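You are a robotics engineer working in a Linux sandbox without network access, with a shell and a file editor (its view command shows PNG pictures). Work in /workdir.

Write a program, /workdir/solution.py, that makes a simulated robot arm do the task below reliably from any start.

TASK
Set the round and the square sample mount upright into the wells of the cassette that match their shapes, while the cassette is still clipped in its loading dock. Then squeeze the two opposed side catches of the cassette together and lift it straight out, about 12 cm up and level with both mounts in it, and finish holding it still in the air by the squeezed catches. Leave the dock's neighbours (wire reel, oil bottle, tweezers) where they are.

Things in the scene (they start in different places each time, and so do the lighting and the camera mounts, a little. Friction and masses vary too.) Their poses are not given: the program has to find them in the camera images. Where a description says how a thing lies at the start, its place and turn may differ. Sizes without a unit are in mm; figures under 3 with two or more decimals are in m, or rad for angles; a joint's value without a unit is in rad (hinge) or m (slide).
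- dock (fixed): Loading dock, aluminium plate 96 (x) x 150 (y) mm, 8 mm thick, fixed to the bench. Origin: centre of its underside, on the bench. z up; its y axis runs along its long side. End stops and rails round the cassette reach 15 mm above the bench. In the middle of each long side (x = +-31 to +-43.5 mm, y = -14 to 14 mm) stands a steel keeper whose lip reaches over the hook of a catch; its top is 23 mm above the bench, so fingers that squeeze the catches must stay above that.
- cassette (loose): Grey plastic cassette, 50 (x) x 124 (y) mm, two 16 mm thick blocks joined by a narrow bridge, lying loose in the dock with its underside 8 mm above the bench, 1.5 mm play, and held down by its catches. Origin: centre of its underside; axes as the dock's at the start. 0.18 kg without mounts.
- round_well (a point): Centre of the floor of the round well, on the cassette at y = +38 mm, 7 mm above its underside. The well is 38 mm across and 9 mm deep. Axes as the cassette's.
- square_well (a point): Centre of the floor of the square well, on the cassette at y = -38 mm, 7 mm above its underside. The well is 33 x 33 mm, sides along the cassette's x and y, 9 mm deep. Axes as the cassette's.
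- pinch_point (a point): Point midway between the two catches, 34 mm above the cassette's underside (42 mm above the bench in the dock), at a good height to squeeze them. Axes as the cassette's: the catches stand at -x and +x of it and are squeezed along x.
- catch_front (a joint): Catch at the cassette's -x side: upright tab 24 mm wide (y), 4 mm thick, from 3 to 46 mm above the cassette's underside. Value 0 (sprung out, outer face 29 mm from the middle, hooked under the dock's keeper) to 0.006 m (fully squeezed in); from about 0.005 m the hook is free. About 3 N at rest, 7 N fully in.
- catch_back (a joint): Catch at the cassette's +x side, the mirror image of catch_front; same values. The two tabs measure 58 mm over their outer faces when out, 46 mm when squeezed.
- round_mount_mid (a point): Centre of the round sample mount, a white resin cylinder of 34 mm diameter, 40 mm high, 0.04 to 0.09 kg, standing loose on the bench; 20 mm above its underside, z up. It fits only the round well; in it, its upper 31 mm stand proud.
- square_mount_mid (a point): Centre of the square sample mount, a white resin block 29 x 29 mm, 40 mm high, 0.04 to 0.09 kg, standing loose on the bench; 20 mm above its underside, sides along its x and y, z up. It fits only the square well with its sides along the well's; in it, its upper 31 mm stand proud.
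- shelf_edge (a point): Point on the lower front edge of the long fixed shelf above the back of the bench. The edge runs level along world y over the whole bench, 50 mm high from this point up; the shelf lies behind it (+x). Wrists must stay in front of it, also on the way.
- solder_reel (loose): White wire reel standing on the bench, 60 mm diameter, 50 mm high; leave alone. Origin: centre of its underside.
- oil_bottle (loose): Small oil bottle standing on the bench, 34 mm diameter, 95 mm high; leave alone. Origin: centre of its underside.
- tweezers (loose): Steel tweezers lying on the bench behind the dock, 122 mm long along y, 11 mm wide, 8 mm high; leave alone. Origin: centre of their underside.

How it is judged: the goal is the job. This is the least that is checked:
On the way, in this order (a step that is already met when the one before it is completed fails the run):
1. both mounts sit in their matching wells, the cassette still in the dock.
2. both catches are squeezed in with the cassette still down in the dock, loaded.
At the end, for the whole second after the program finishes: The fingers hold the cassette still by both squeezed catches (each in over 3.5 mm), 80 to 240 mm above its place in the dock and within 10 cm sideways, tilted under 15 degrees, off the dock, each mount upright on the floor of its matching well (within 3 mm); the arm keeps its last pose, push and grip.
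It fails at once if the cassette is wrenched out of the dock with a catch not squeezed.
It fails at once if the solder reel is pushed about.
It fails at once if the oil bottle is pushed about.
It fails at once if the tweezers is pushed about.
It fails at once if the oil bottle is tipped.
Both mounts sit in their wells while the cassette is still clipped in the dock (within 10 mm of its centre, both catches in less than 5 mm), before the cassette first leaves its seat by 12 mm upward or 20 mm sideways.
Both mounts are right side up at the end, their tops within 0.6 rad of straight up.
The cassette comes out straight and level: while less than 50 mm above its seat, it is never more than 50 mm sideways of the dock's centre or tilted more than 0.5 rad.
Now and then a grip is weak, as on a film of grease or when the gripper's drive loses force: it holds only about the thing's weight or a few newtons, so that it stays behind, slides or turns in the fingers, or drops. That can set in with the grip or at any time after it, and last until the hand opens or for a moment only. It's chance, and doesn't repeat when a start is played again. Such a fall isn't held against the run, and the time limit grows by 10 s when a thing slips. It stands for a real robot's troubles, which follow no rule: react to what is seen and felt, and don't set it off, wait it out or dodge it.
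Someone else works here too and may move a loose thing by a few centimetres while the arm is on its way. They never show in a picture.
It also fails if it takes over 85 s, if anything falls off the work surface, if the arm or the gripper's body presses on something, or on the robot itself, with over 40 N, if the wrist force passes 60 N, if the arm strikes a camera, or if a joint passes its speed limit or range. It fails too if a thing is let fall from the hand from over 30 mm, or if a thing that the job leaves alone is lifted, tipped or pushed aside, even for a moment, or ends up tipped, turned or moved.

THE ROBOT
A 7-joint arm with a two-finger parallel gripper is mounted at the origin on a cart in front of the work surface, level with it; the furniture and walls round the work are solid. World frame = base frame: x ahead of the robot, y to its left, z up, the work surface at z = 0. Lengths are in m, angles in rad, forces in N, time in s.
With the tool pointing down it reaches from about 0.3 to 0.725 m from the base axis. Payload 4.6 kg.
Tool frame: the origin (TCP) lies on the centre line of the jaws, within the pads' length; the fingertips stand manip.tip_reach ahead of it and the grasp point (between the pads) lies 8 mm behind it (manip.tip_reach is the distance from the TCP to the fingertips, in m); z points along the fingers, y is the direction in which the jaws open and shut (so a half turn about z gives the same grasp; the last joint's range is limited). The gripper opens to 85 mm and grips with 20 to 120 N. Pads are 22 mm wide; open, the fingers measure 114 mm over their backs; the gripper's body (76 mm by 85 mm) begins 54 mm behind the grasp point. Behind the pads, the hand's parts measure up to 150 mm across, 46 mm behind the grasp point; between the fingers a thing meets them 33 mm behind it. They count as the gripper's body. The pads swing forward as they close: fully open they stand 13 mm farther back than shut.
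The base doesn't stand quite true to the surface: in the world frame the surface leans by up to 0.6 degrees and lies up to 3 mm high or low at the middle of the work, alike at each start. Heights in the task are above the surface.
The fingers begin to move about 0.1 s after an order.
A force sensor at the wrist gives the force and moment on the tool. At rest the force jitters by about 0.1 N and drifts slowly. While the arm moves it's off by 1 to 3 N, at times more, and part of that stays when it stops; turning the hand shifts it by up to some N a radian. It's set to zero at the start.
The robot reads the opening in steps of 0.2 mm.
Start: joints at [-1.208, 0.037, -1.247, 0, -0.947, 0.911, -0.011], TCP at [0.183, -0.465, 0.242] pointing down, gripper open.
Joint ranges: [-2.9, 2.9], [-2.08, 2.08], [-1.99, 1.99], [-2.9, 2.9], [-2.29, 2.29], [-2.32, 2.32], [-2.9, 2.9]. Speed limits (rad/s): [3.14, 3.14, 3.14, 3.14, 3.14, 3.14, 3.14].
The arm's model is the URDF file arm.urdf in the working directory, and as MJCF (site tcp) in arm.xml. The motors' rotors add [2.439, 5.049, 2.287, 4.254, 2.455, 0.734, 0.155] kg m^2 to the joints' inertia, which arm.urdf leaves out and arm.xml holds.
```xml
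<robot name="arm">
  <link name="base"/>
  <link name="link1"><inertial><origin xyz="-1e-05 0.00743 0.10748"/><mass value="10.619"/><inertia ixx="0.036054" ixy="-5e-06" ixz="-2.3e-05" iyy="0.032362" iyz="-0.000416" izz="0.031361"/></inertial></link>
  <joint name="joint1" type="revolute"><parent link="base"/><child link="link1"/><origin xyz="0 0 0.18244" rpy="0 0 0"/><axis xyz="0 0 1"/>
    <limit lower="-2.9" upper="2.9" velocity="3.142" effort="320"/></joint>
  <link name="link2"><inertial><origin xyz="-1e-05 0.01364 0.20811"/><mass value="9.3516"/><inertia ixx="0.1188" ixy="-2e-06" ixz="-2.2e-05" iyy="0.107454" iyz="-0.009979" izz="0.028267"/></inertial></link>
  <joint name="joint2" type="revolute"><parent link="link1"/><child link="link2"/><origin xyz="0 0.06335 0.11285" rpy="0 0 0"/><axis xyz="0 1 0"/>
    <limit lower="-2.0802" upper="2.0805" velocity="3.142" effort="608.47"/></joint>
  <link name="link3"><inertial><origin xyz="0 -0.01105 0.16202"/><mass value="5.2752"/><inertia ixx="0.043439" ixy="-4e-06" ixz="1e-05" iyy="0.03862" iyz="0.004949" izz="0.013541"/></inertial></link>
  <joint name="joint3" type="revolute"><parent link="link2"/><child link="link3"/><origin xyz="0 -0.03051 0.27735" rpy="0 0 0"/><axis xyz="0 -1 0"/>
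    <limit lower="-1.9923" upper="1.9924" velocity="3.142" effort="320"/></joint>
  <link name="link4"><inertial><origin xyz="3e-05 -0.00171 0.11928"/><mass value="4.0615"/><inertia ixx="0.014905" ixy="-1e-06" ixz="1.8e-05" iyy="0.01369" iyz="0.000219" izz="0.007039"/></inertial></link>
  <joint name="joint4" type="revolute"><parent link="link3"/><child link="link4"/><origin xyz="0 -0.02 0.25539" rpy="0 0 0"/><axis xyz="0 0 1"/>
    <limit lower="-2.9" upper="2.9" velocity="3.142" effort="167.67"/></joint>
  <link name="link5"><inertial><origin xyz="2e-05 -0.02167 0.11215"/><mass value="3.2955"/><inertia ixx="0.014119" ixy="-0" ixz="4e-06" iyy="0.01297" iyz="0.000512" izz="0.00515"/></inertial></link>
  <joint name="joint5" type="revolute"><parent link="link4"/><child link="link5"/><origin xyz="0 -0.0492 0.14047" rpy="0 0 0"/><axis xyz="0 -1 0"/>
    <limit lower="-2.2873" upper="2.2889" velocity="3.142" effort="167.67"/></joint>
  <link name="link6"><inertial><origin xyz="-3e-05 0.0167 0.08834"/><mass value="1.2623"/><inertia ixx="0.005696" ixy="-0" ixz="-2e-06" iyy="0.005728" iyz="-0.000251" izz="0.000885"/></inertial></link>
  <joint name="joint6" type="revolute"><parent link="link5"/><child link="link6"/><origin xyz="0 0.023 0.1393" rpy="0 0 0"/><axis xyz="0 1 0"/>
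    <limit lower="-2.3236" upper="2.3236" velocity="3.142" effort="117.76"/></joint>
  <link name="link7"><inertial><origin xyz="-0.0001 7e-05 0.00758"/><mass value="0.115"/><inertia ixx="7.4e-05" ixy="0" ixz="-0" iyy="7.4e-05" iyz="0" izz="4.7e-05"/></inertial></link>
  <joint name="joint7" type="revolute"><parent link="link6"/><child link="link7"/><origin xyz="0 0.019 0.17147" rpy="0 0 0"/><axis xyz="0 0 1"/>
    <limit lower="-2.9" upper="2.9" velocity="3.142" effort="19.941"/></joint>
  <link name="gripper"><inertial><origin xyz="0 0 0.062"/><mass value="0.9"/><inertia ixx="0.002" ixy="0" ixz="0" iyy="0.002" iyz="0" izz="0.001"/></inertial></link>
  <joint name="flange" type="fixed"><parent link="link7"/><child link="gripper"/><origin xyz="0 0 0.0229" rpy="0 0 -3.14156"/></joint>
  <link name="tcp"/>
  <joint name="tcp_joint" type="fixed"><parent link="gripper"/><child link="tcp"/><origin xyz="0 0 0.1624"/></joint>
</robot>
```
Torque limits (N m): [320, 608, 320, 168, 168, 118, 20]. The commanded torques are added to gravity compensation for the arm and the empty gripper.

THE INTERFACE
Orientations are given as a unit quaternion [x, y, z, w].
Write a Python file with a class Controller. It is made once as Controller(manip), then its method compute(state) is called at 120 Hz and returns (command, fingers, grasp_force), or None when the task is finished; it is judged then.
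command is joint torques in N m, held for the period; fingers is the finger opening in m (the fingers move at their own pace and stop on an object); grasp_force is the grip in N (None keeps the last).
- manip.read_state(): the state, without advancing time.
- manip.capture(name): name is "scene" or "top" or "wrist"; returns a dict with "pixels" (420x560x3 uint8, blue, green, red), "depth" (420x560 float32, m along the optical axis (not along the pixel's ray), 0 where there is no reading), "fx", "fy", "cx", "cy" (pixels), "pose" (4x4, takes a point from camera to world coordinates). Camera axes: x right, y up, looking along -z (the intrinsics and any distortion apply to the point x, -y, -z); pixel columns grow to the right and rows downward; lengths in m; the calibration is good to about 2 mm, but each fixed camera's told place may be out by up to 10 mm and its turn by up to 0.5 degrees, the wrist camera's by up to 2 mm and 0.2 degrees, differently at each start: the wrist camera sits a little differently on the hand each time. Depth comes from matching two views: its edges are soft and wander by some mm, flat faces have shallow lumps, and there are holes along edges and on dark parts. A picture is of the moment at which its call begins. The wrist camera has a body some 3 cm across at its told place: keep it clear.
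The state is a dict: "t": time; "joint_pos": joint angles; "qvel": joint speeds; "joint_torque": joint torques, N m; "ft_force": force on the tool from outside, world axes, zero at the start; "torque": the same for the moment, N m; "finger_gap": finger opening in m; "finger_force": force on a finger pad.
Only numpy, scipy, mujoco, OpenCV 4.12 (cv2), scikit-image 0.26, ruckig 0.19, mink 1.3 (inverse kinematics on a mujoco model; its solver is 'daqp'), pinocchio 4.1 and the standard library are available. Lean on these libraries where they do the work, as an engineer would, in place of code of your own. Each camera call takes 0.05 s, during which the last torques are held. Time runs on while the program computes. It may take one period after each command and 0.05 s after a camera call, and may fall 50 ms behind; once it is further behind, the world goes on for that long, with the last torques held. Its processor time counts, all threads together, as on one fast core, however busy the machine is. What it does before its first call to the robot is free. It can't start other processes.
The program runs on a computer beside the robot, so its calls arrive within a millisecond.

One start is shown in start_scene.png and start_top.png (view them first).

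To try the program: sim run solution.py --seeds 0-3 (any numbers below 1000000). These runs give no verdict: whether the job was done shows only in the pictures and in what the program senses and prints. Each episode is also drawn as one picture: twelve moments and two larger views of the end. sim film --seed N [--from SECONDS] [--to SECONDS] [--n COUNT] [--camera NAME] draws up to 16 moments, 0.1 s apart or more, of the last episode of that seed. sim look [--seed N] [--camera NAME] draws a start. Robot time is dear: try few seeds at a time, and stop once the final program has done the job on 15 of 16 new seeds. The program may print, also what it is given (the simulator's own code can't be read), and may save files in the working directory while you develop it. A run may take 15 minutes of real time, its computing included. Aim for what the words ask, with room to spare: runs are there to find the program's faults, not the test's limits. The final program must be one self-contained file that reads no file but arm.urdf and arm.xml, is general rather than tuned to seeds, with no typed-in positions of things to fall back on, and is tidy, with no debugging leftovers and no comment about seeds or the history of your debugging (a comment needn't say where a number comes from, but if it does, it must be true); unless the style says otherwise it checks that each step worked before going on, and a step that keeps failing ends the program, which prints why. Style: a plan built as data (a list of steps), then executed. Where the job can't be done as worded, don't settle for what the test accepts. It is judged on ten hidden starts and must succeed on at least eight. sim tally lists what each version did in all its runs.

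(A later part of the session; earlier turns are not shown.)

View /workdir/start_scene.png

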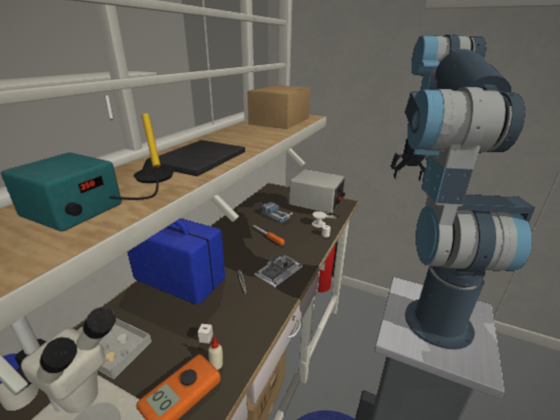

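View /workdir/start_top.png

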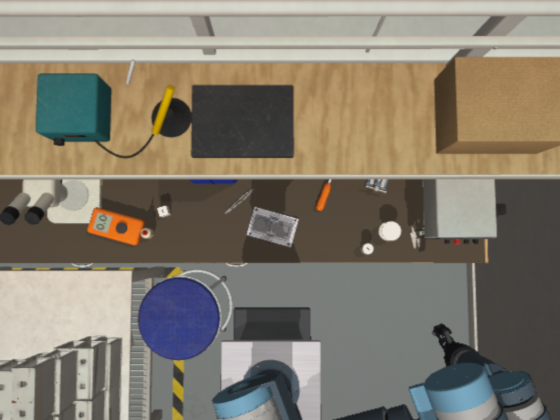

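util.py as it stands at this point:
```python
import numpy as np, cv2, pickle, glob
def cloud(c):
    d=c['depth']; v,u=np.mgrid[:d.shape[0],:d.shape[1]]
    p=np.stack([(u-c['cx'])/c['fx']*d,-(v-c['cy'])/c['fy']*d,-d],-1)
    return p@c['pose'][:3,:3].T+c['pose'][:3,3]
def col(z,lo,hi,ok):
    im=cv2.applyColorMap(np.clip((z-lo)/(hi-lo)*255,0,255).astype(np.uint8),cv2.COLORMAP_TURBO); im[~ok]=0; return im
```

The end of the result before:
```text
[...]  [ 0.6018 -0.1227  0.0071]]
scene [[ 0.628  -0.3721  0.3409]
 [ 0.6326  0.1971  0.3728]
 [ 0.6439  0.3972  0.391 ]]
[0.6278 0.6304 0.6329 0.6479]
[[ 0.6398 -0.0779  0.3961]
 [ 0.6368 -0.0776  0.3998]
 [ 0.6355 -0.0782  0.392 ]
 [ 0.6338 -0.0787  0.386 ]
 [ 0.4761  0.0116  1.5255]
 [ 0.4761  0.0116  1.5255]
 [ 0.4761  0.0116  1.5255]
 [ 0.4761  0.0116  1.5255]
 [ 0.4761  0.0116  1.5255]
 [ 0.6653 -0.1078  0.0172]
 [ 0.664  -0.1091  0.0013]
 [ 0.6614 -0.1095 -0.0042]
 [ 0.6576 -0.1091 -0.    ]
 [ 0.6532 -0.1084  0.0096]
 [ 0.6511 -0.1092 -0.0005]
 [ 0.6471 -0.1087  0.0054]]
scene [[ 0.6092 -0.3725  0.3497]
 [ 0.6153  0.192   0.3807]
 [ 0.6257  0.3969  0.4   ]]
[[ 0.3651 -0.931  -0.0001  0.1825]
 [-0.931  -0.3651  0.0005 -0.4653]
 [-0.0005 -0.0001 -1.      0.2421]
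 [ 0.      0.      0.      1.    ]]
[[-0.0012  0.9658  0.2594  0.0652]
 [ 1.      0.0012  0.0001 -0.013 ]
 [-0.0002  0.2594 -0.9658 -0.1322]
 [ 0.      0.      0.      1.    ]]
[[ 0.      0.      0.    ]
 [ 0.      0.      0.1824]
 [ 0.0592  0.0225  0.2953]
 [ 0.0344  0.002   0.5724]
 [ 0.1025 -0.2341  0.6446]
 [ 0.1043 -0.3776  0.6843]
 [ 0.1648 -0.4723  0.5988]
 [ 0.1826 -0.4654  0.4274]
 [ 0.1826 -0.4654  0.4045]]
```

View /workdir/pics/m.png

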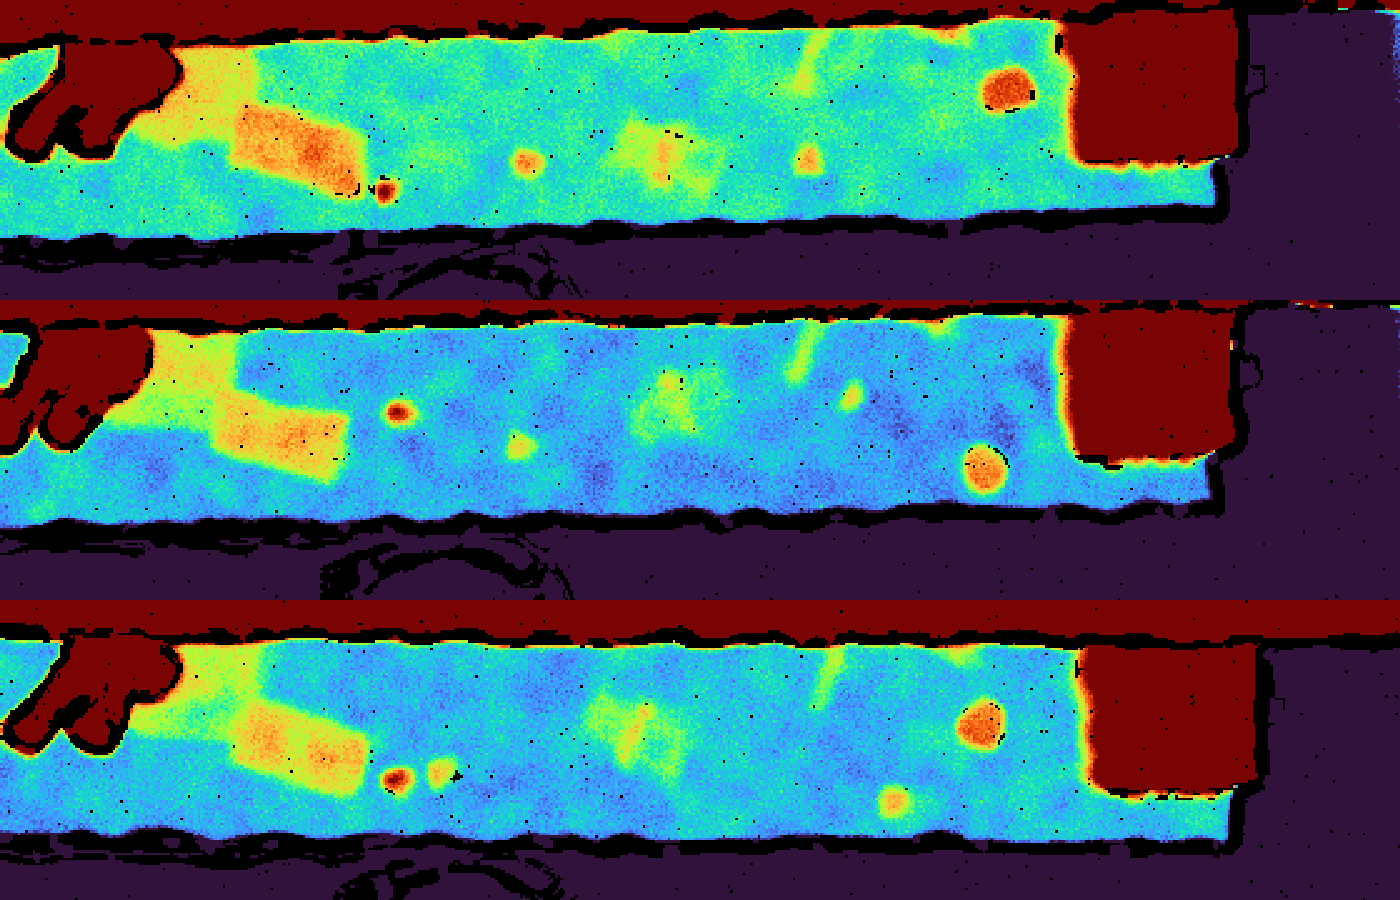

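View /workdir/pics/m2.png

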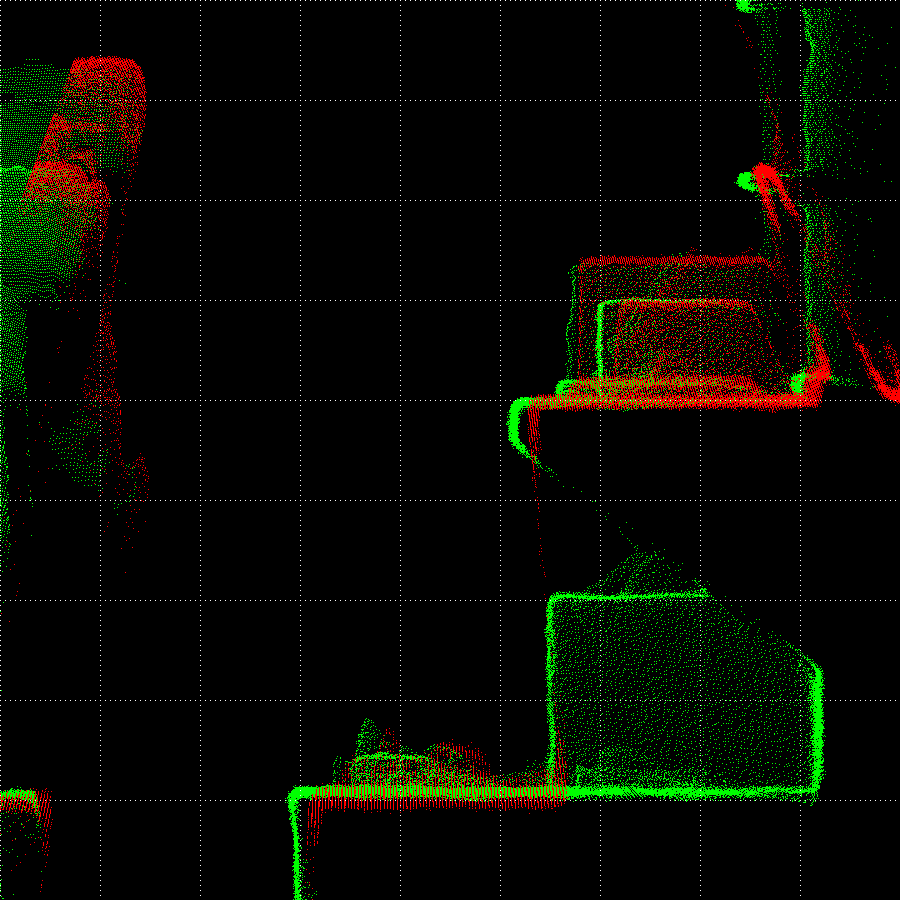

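```bash
cd /workdir; cat > exp1.py <<'E'
import numpy as np, pickle, time, mujoco, mink, cv2
from scipy.spatial.transform import Rotation as Rot
DT=1/120
def tool_rot(yaw,tilt=0):
    return Rot.from_euler('z',yaw).as_matrix()@np.diag([1.,-1,-1])@Rot.from_euler('y',tilt).as_matrix()
class Controller:
    def __init__(s,m):
        s.m=m; s.M=mujoco.MjModel.from_xml_path('arm.xml'); s.D=mujoco.MjData(s.M)
        s.cfg=mink.Configuration(s.M)
        s.task=mink.FrameTask('tcp','site',1.,0.5,lm_damping=0); s.post=mink.PostureTask(s.M,[0,0,0,0,1e-3,1e-3,0],gain=0.02)
        s.g=s.run(); s.q=None; s.I=np.zeros(7); s.open=0.085; s.log=[]; s.caps=[]
    def fk(s,q):
        s.D.qpos[:]=q; mujoco.mj_kinematics(s.M,s.D); return s.D.site_xpos[0].copy(), s.D.site_xmat[0].reshape(3,3).copy()
    def move(s,p,yaw,T):
        p0,y0=s.p.copy(),s.yaw; p=np.array(p); n=int(T/DT)
        for i in range(1,n+1):
            u=i/n; u=u**3*(10-15*u+6*u*u)
            s.p=p0+(p-p0)*u; s.yaw=y0+(yaw-y0)*u; yield
    def wait(s,T):
        for i in range(int(T/DT)): yield
    def cap(s,names=('wrist',)):
        yield from s.wait(0.4)
        d={n:s.m.capture(n) for n in names}; d['st']=s.st; d['tcp']=s.fk(s.st['joint_pos']); s.caps.append(d)
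        print(s.st['t'],(d['tcp'][0]-s.p)*1000,s.st['joint_pos'].round(2),s.st['ft_force'].round(1),s.I.round(2)); yield
    def run(s):
        A=('wrist','top','scene')
        yield from s.cap(A)
        yield from s.move([0.42,-0.25,0.22],0,2)
        yield from s.cap(A)
        yield from s.move([0.47,0,0.2],0,1.5)
        yield from s.cap(A)
        yield from s.move([0.48,-0.03,0.12],np.pi/2,1.5)
        yield from s.cap(A)
        yield from s.move([0.48,-0.03,0.12],-np.pi/2,2.5)
        yield from s.cap(A)
        s.open=0.034
        yield from s.move([0.48,-0.03,0.09],-np.pi/2,.7)
        yield from s.cap(A)
        s.open=0.085
        yield from s.move([0.48,-0.03,0.15],-np.pi/2,.7)
        yield from s.move([0.48,0.28,0.15],-np.pi/2,1.5)
        yield from s.cap(A)
        yield from s.move([0.48,-0.3,0.15],-np.pi/2,2)
        yield from s.cap(A)
        pickle.dump((s.caps,s.log),open('data/e1_%d.pkl'%int(time.time()*1000),'wb'))
    def compute(s,st):
        s.st=st; q=st['joint_pos']; v=st['qvel']
        if s.q is None:
            s.q=q.copy(); s.v=np.zeros(7); s.p,R=s.fk(q); s.yaw=np.arctan2(R[1,0],R[0,0]); s.cfg.update(q); s.post.set_target(q)
        try: next(s.g)
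        except StopIteration: return None
        t0=time.process_time()
        s.task.set_target(mink.SE3.from_rotation_and_translation(mink.SO3.from_matrix(tool_rot(s.yaw)),s.p))
        vr=mink.solve_ik(s.cfg,[s.task,s.post],DT,'daqp',damping=1e-9); s.cfg.integrate_inplace(vr,DT)
        a=(vr-s.v)/DT; e=s.q-q; ev=0.5*(vr+s.v)-v; s.v=vr; s.q=s.cfg.q.copy()
        w=35
        D=s.D; D.qpos[:]=q; D.qvel[:]=v; mujoco.mj_forward(s.M,D); b=D.qfrc_bias.copy(); Mm=np.zeros((7,7)); 
        for i in range(7): mujoco.mj_mulM(s.M,D,Mm[i],np.eye(7)[i])
        D.qvel[:]=0; mujoco.mj_forward(s.M,D); b-=D.qfrc_bias
        s.I+=Mm@e*w*w*6*DT
        tau=Mm@(np.clip(a,-10,10)+w*w*e+2*0.8*w*ev)+b+s.I
        s.log.append(np.r_[st['t'],e,vr,tau-Mm@a-b,st['ft_force'],s.fk(q)[0]-s.fk(q+e)[0],st['finger_gap'],time.process_time()-t0])
        return tau,s.open,30.
E
sim run exp1.py --seeds 1
```

```text
seed 1: ran (18.23 s, 0.07 s of it while the program computed)
  peaks (forces smoothed over 0.04 s; joint_speed as a share of its limit): {'wrist_N': 1.33, 'joint_speed': 0.75}
  printed:
    0.4 [-0.02812337  0.02679419  0.00694387] [-1.21  0.04 -1.25  0.   -0.95  0.91 -0.01] [ 0.2  0.  -0. ] [ 0.46 -1.64 -1.41 -0.56  0.52 -0.39  0.01]
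    2.9583 [-0.04052573  0.00639786 -0.02227107] [-0.55 -0.01 -1.35 -0.   -0.92  0.88 -0.55] [ 0.3  2.  -0.1] [ 2.9   4.75  4.2  -1.46  1.7  -1.51 -0.21]
    5.0167 [0.03474825 0.01651044 0.02694996] [-0.01 -0.09 -1.46 -0.   -0.91  0.86 -0.01] [ 0.6  1.8 -0.1] [ 2.75  4.76  4.26  0.19  1.84 -1.37  0.22]
    7.075 [ 0.07091093 -0.0010744   0.02636259] [-0.07 -0.04 -1.6   0.   -0.82  0.76 -1.65] [-0.9  3.1  0.3] [-3.06  4.82 -4.19  1.45  1.93 -1.35 -0.18]
    10.1333 [-0.00846743  0.0139171  -0.04436697] [-0.07 -0.04 -1.6   0.   -0.82  0.76  1.5 ] [-0.4  0.1  0.3] [-2.23 -2.85  2.46  1.11 -0.87  0.11  0.21]
    11.3917 [ 0.03085158  0.00123467 -0.02813607] [-0.07 -0.02 -1.65  0.   -0.79  0.72  1.5 ] [-0.   0.  -0.1] [-2.03  4.46 -4.25  1.05  1.92 -1.32  0.12]
    14.15 [-0.21162926 -0.10108541 -0.04328451] [ 0.52  0.22 -1.25 -0.   -0.86  0.8   2.09] [-0.2  0.1 -0.3] [ 2.82  5.21  4.24  0.53 -1.92  0.54  0.21]
    16.7083 [-0.19275277  0.0937061  -0.03237764] [-0.57  0.26 -1.21 -0.   -0.87  0.81  1.  ] [-0.5  0.2  0. ] [-2.81  5.3   4.27 -0.73 -1.89  0.54 -0.21]
seed 1 drawn, picture: /workdir/pics/film_4_1.png
1 run
```

```bash
cd /workdir; python - <<'E'
from util import *
np.set_printoptions(precision=3,suppress=True,linewidth=150)
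caps,log=pickle.load(open(sorted(glob.glob('data/e1_*'))[-1],'rb')); log=np.array(log)
print(abs(log[:,25:28]).max(0)*1000, log[:,-1].mean(), log[:,-1].max())
rows=[]
for d in caps[2:]:
    c=d['wrist'];P=cloud(c); rows.append(np.hstack([c['pixels'],col(P[...,2],-0.01,0.07,c['depth']>0)]))
cv2.imwrite('pics/m.png',np.vstack(rows[:4]))
cv2.imwrite('pics/m2.png',np.vstack([np.hstack([d['scene']['pixels'],d['top']['pixels']]) for d in (caps[2],caps[3],caps[6])]+[rows[4],rows[5]][:1]))
E
```

View /workdir/pics/m.png

View /workdir/pics/m2.png

```text
[0.694 0.449 0.791] 4.155046755319085e-05 0.0039919730000000375
```

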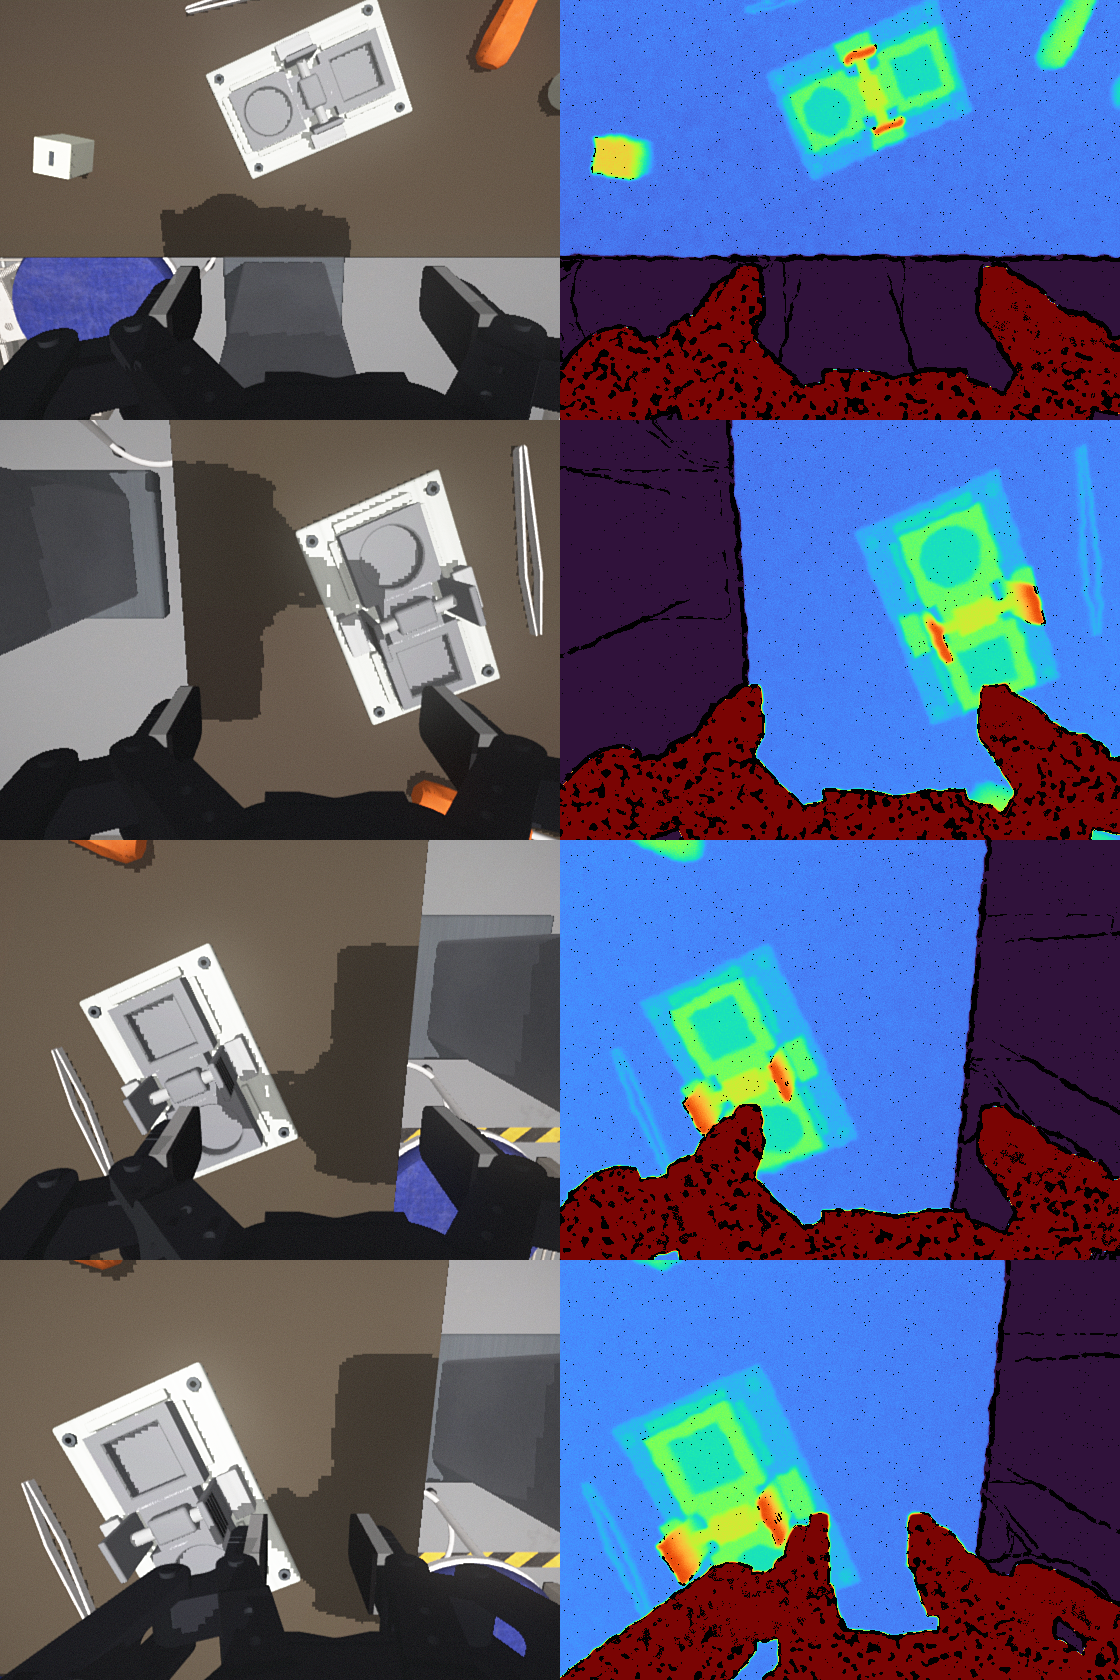

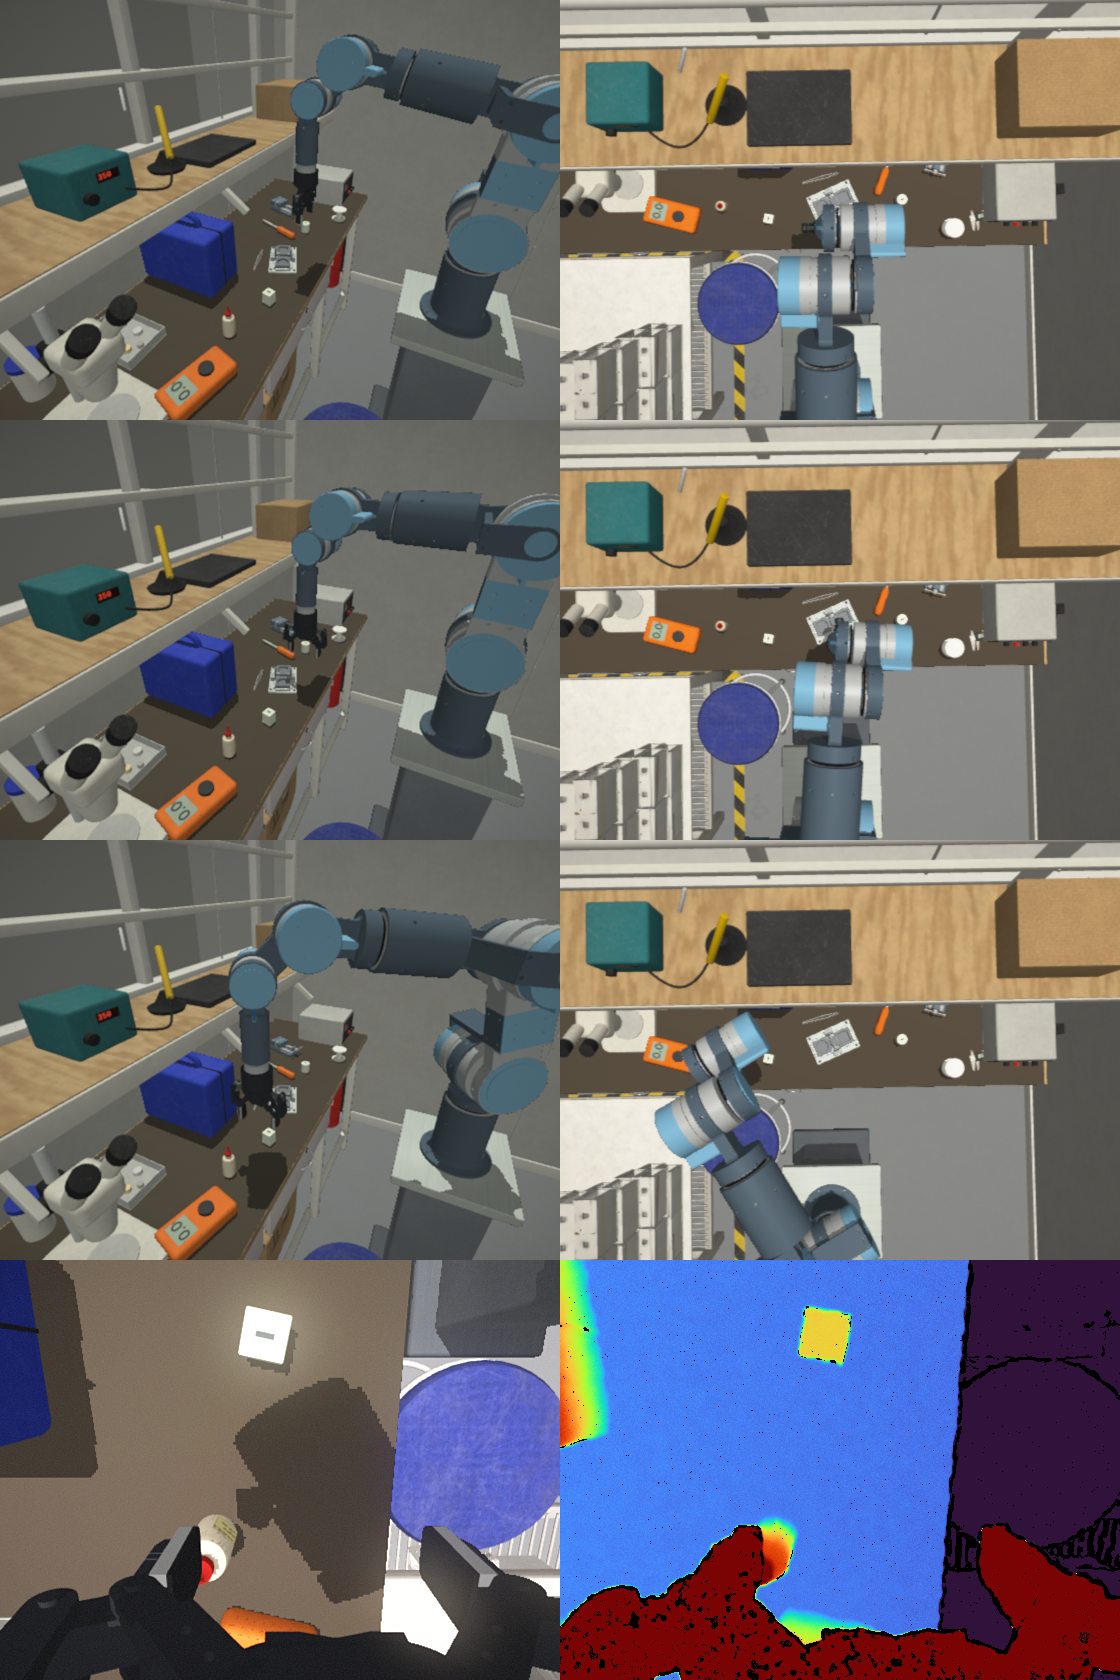

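```bash
cd /workdir; python - <<'E'
from util import *
import mujoco
np.set_printoptions(precision=4,suppress=True,linewidth=150)
caps,log=pickle.load(open(sorted(glob.glob('data/e1_*'))[-1],'rb'))
M=mujoco.MjModel.from_xml_path('arm.xml');D=mujoco.MjData(M)
im=np.zeros((1000,1200,3),np.uint8)
for d in caps[1:]:
    D.qpos[:]=d['st']['joint_pos'];mujoco.mj_kinematics(M,D)
    for n,cl in(('scene',(0,255,0)),('top',(0,0,255))):
        c=d[n];Q=cloud(c)[c['depth']>0]; Q=Q[(Q[:,0]<0.6)&(Q[:,2]>0.1)]
        L=(Q-D.xpos[6])@D.xmat[6].reshape(3,3); L=L[(abs(L[:,0])<.15)&(abs(L[:,1])<.2)&(L[:,2]>-.15)&(L[:,2]<.35)]
        for k in (0,1):
            u=(L[:,k]*2000+300+500*k).astype(int);v=(L[:,2]*2000+300).astype(int);im[v.clip(0,999),u.clip(0,1199)]=cl
for k in range(12): im[k*100%1000,::5]=255; im[::5,k*100]=255
cv2.imwrite('pics/m.png',im)
# dock height maps
out=[]
for d in caps[2:6]:
    c=d['wrist'];P=cloud(c)[c['depth']>0]; px=c['pixels'][c['depth']>0]
    b=P[(abs(P[:,2])<0.006)&(P[:,0]>.42)]
    for it in range(4):
        A=np.c_[b[:,:2]-[.52,0],np.ones(len(b))];w=np.linalg.lstsq(A,b[:,2],rcond=None)[0];r=b[:,2]-A@w;b=b[abs(r)<2.5*r.std()]
    print('plane',w,r.std())
    h=P[:,2]-np.c_[P[:,:2]-[.52,0],np.ones(len(P))]@w
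    m=(h>0.005)&(h<0.06)&(abs(P[:,0]-.55)<.08)&(abs(P[:,1]+.0)<.11)
    g=np.zeros((600,600)); o=np.argsort(h); u=((0.1-P[o,1])*3000).astype(int);v=((0.65-P[o,0])*3000).astype(int);k=(u>=0)&(u<600)&(v>=0)&(v<600)&(h[o]<.07)
    g[v[k],u[k]]=h[o][k]; g=cv2.dilate(g,np.ones((3,3))); out.append(col(g,0,0.06,g!=0))
    print(np.histogram(h[m],np.arange(0.0045,0.06,0.001))[0])
cv2.imwrite('pics/m2.png',np.vstack([np.hstack(out[:2]),np.hstack(out[2:])]))
cv2.imwrite('pics/m3.png',cv2.resize(caps[3]['wrist']['pixels'][30:320,280:560],None,fx=3.5,fy=3.5,interpolation=cv2.INTER_CUBIC))
E
```

View /workdir/pics/m.png

View /workdir/pics/m2.png

View /workdir/pics/m3.png

```text
plane [ 0.005  -0.002   0.0021] 0.0007409323294299428
[ 874 2425 1608  641  439  347  543 1199 1864 1252  494  348  377  360  435  689 1420 1870  994  214   88   68   65   84  105  147  224  274  177
   37   19   21   20   20   21   25   16   21   21   25   16   28   21   31   47   39   77   68   18    4    0    0    0    0    0]
plane [ 0.0064 -0.0047  0.0028] 0.0006665517150128311
[1449 4010 2161  811  607  668  780 1493 2922 1572  535  445  451  476  536  823 2099 3239 1292  215  117  123  122  133  138  233  420  495  258
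   63   61   60   49   58   43   59   53   64   57   60   63   65   65   64   63   96  136  170   60    7    3    1    2    2    1]
plane [ 0.0077 -0.0006  0.003 ] 0.0006649538491687947
[1080 3209 1619  658  500  526  699 1324 2344 1415  507  387  393  440  487  710 1581 2525 1197  208  121  134  124  124  153  235  353  482  241
   85   73   71   63   71   67   69   75   58   73   75   71   80   67   79   90  101  146  153   36    6    5    2    3    4    2]
plane [ 0.0076 -0.0006  0.0032] 0.0006465385649052678
[1235 3655 1843  745  536  514  619 1288 2413 1383  516  365  398  502  489  738 1789 3077 1446  248  154  157  150  160  179  270  468  613  322
  108   95   85   91   95  105  113   94   98  101   92  114  106  100  105  111  150  215  257  102   12    4    4    3    3    7]
```

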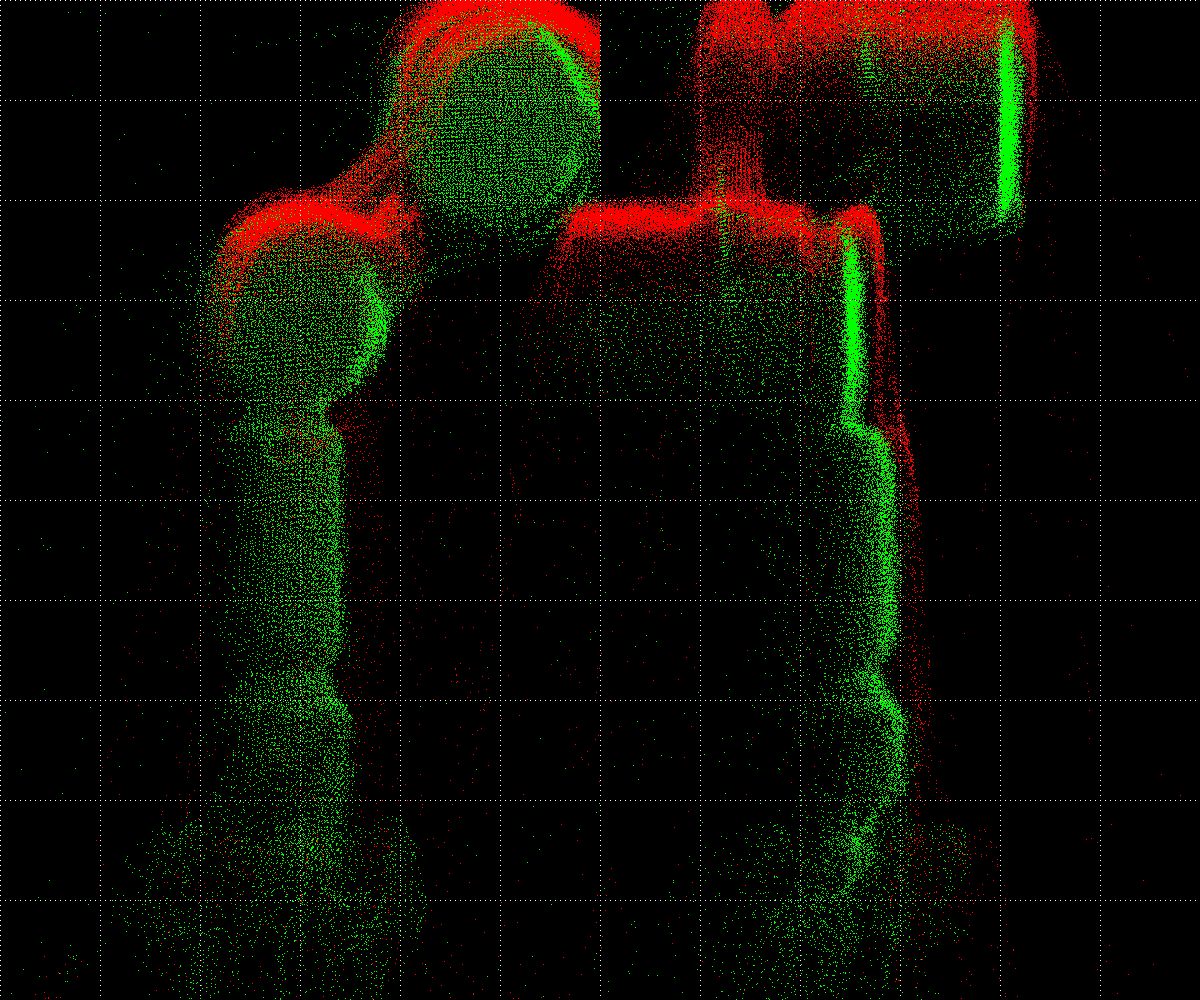

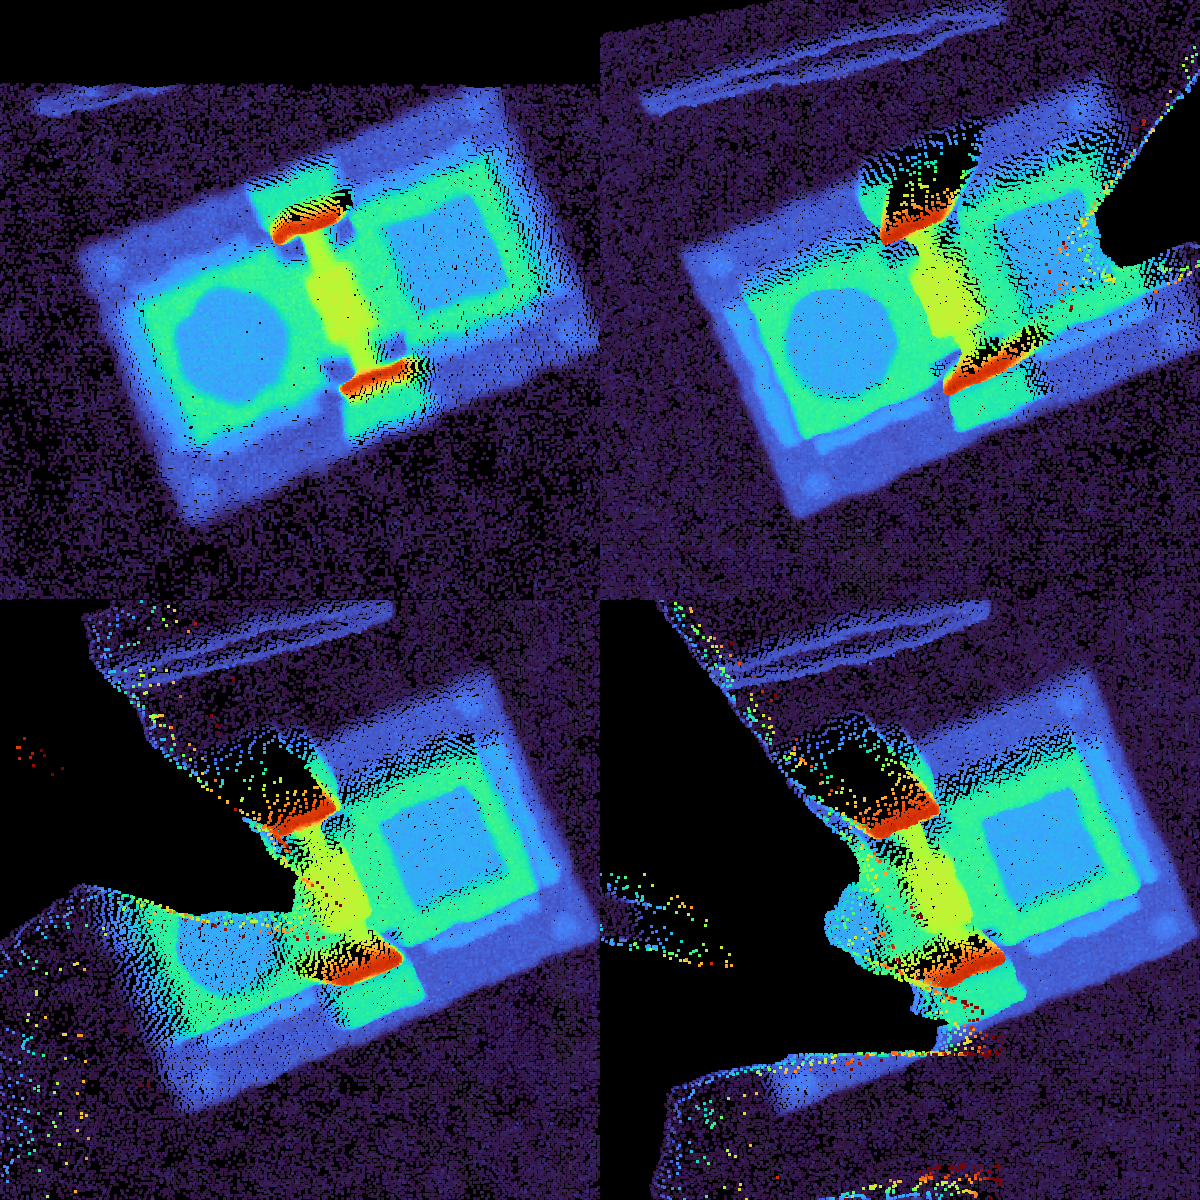

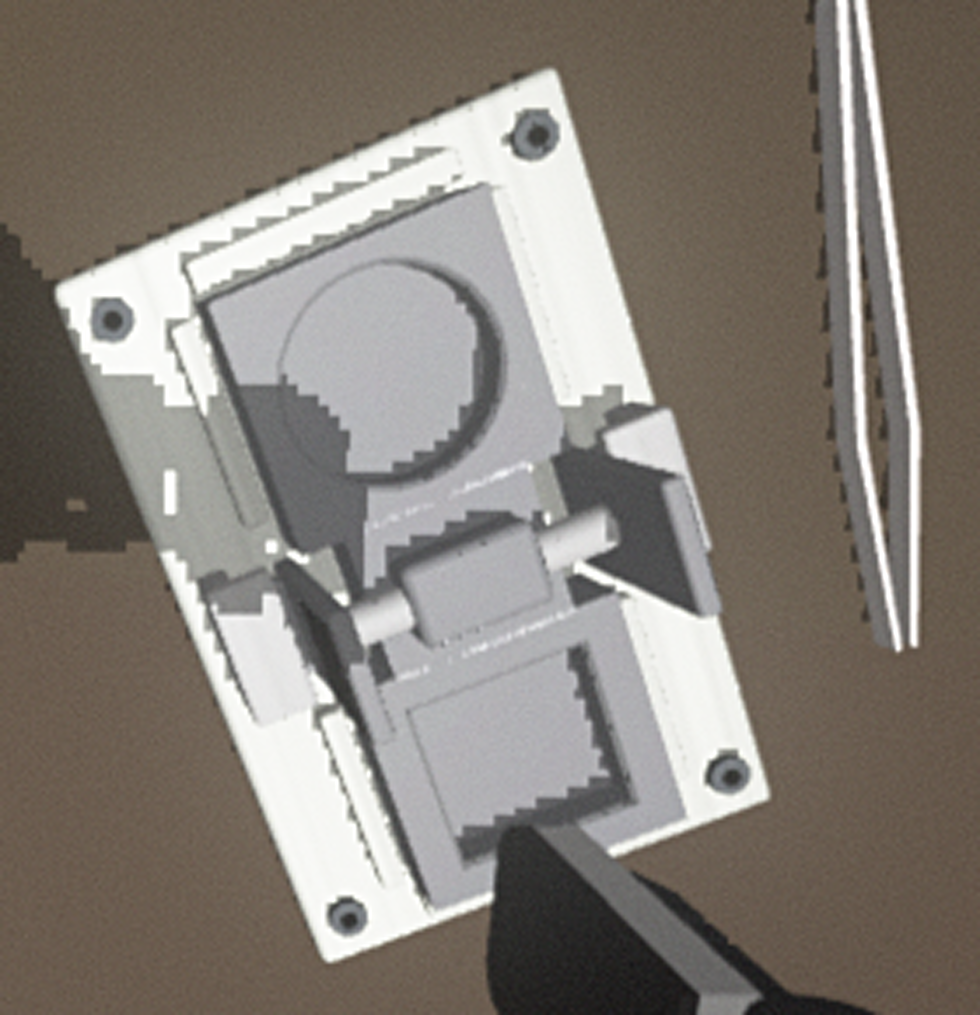

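```bash
cd /workdir; for s in $(seq 5 28); do sim look --seed $s --camera top; done | awk '{print $2}' > l.txt; python - <<'E'
from util import *
ims=[cv2.resize(cv2.imread(f.strip())[155:280,70:450],None,fx=1.3,fy=1.3) for f in open('l.txt')]
cv2.imwrite('pics/m.png',np.vstack([np.hstack(ims[i:i+3]) for i in range(0,24,3)]))
caps,log=pickle.load(open(sorted(glob.glob('data/e1_*'))[-1],'rb'))
im=np.zeros((600,1400,3),np.uint8)
for d,cl in((caps[4],(0,255,0)),(caps[5],(0,0,255))):
    c=d['wrist'];m=(c['depth']>0)&(c['depth']<.17)&(c['pixels'].max(2)<110);L=(cloud(c)[m]-d['tcp'][0])@d['tcp'][1]
    print(d['st']['finger_gap'])
    im[(L[:,2]*4000+400).astype(int).clip(0,599),(L[:,1]*4000+400).astype(int).clip(0,799)]=cl
    im[(L[:,2]*4000+400).astype(int).clip(0,599),(L[:,0]*4000+1080).astype(int).clip(0,1399)]=cl
im[::40,::4]=255; im[::4,::40]=255
cv2.imwrite('pics/m2.png',im)
E
```

View /workdir/pics/m.png

View /workdir/pics/m2.png

```text
0.08494199999999999
0.034055999999999996
```

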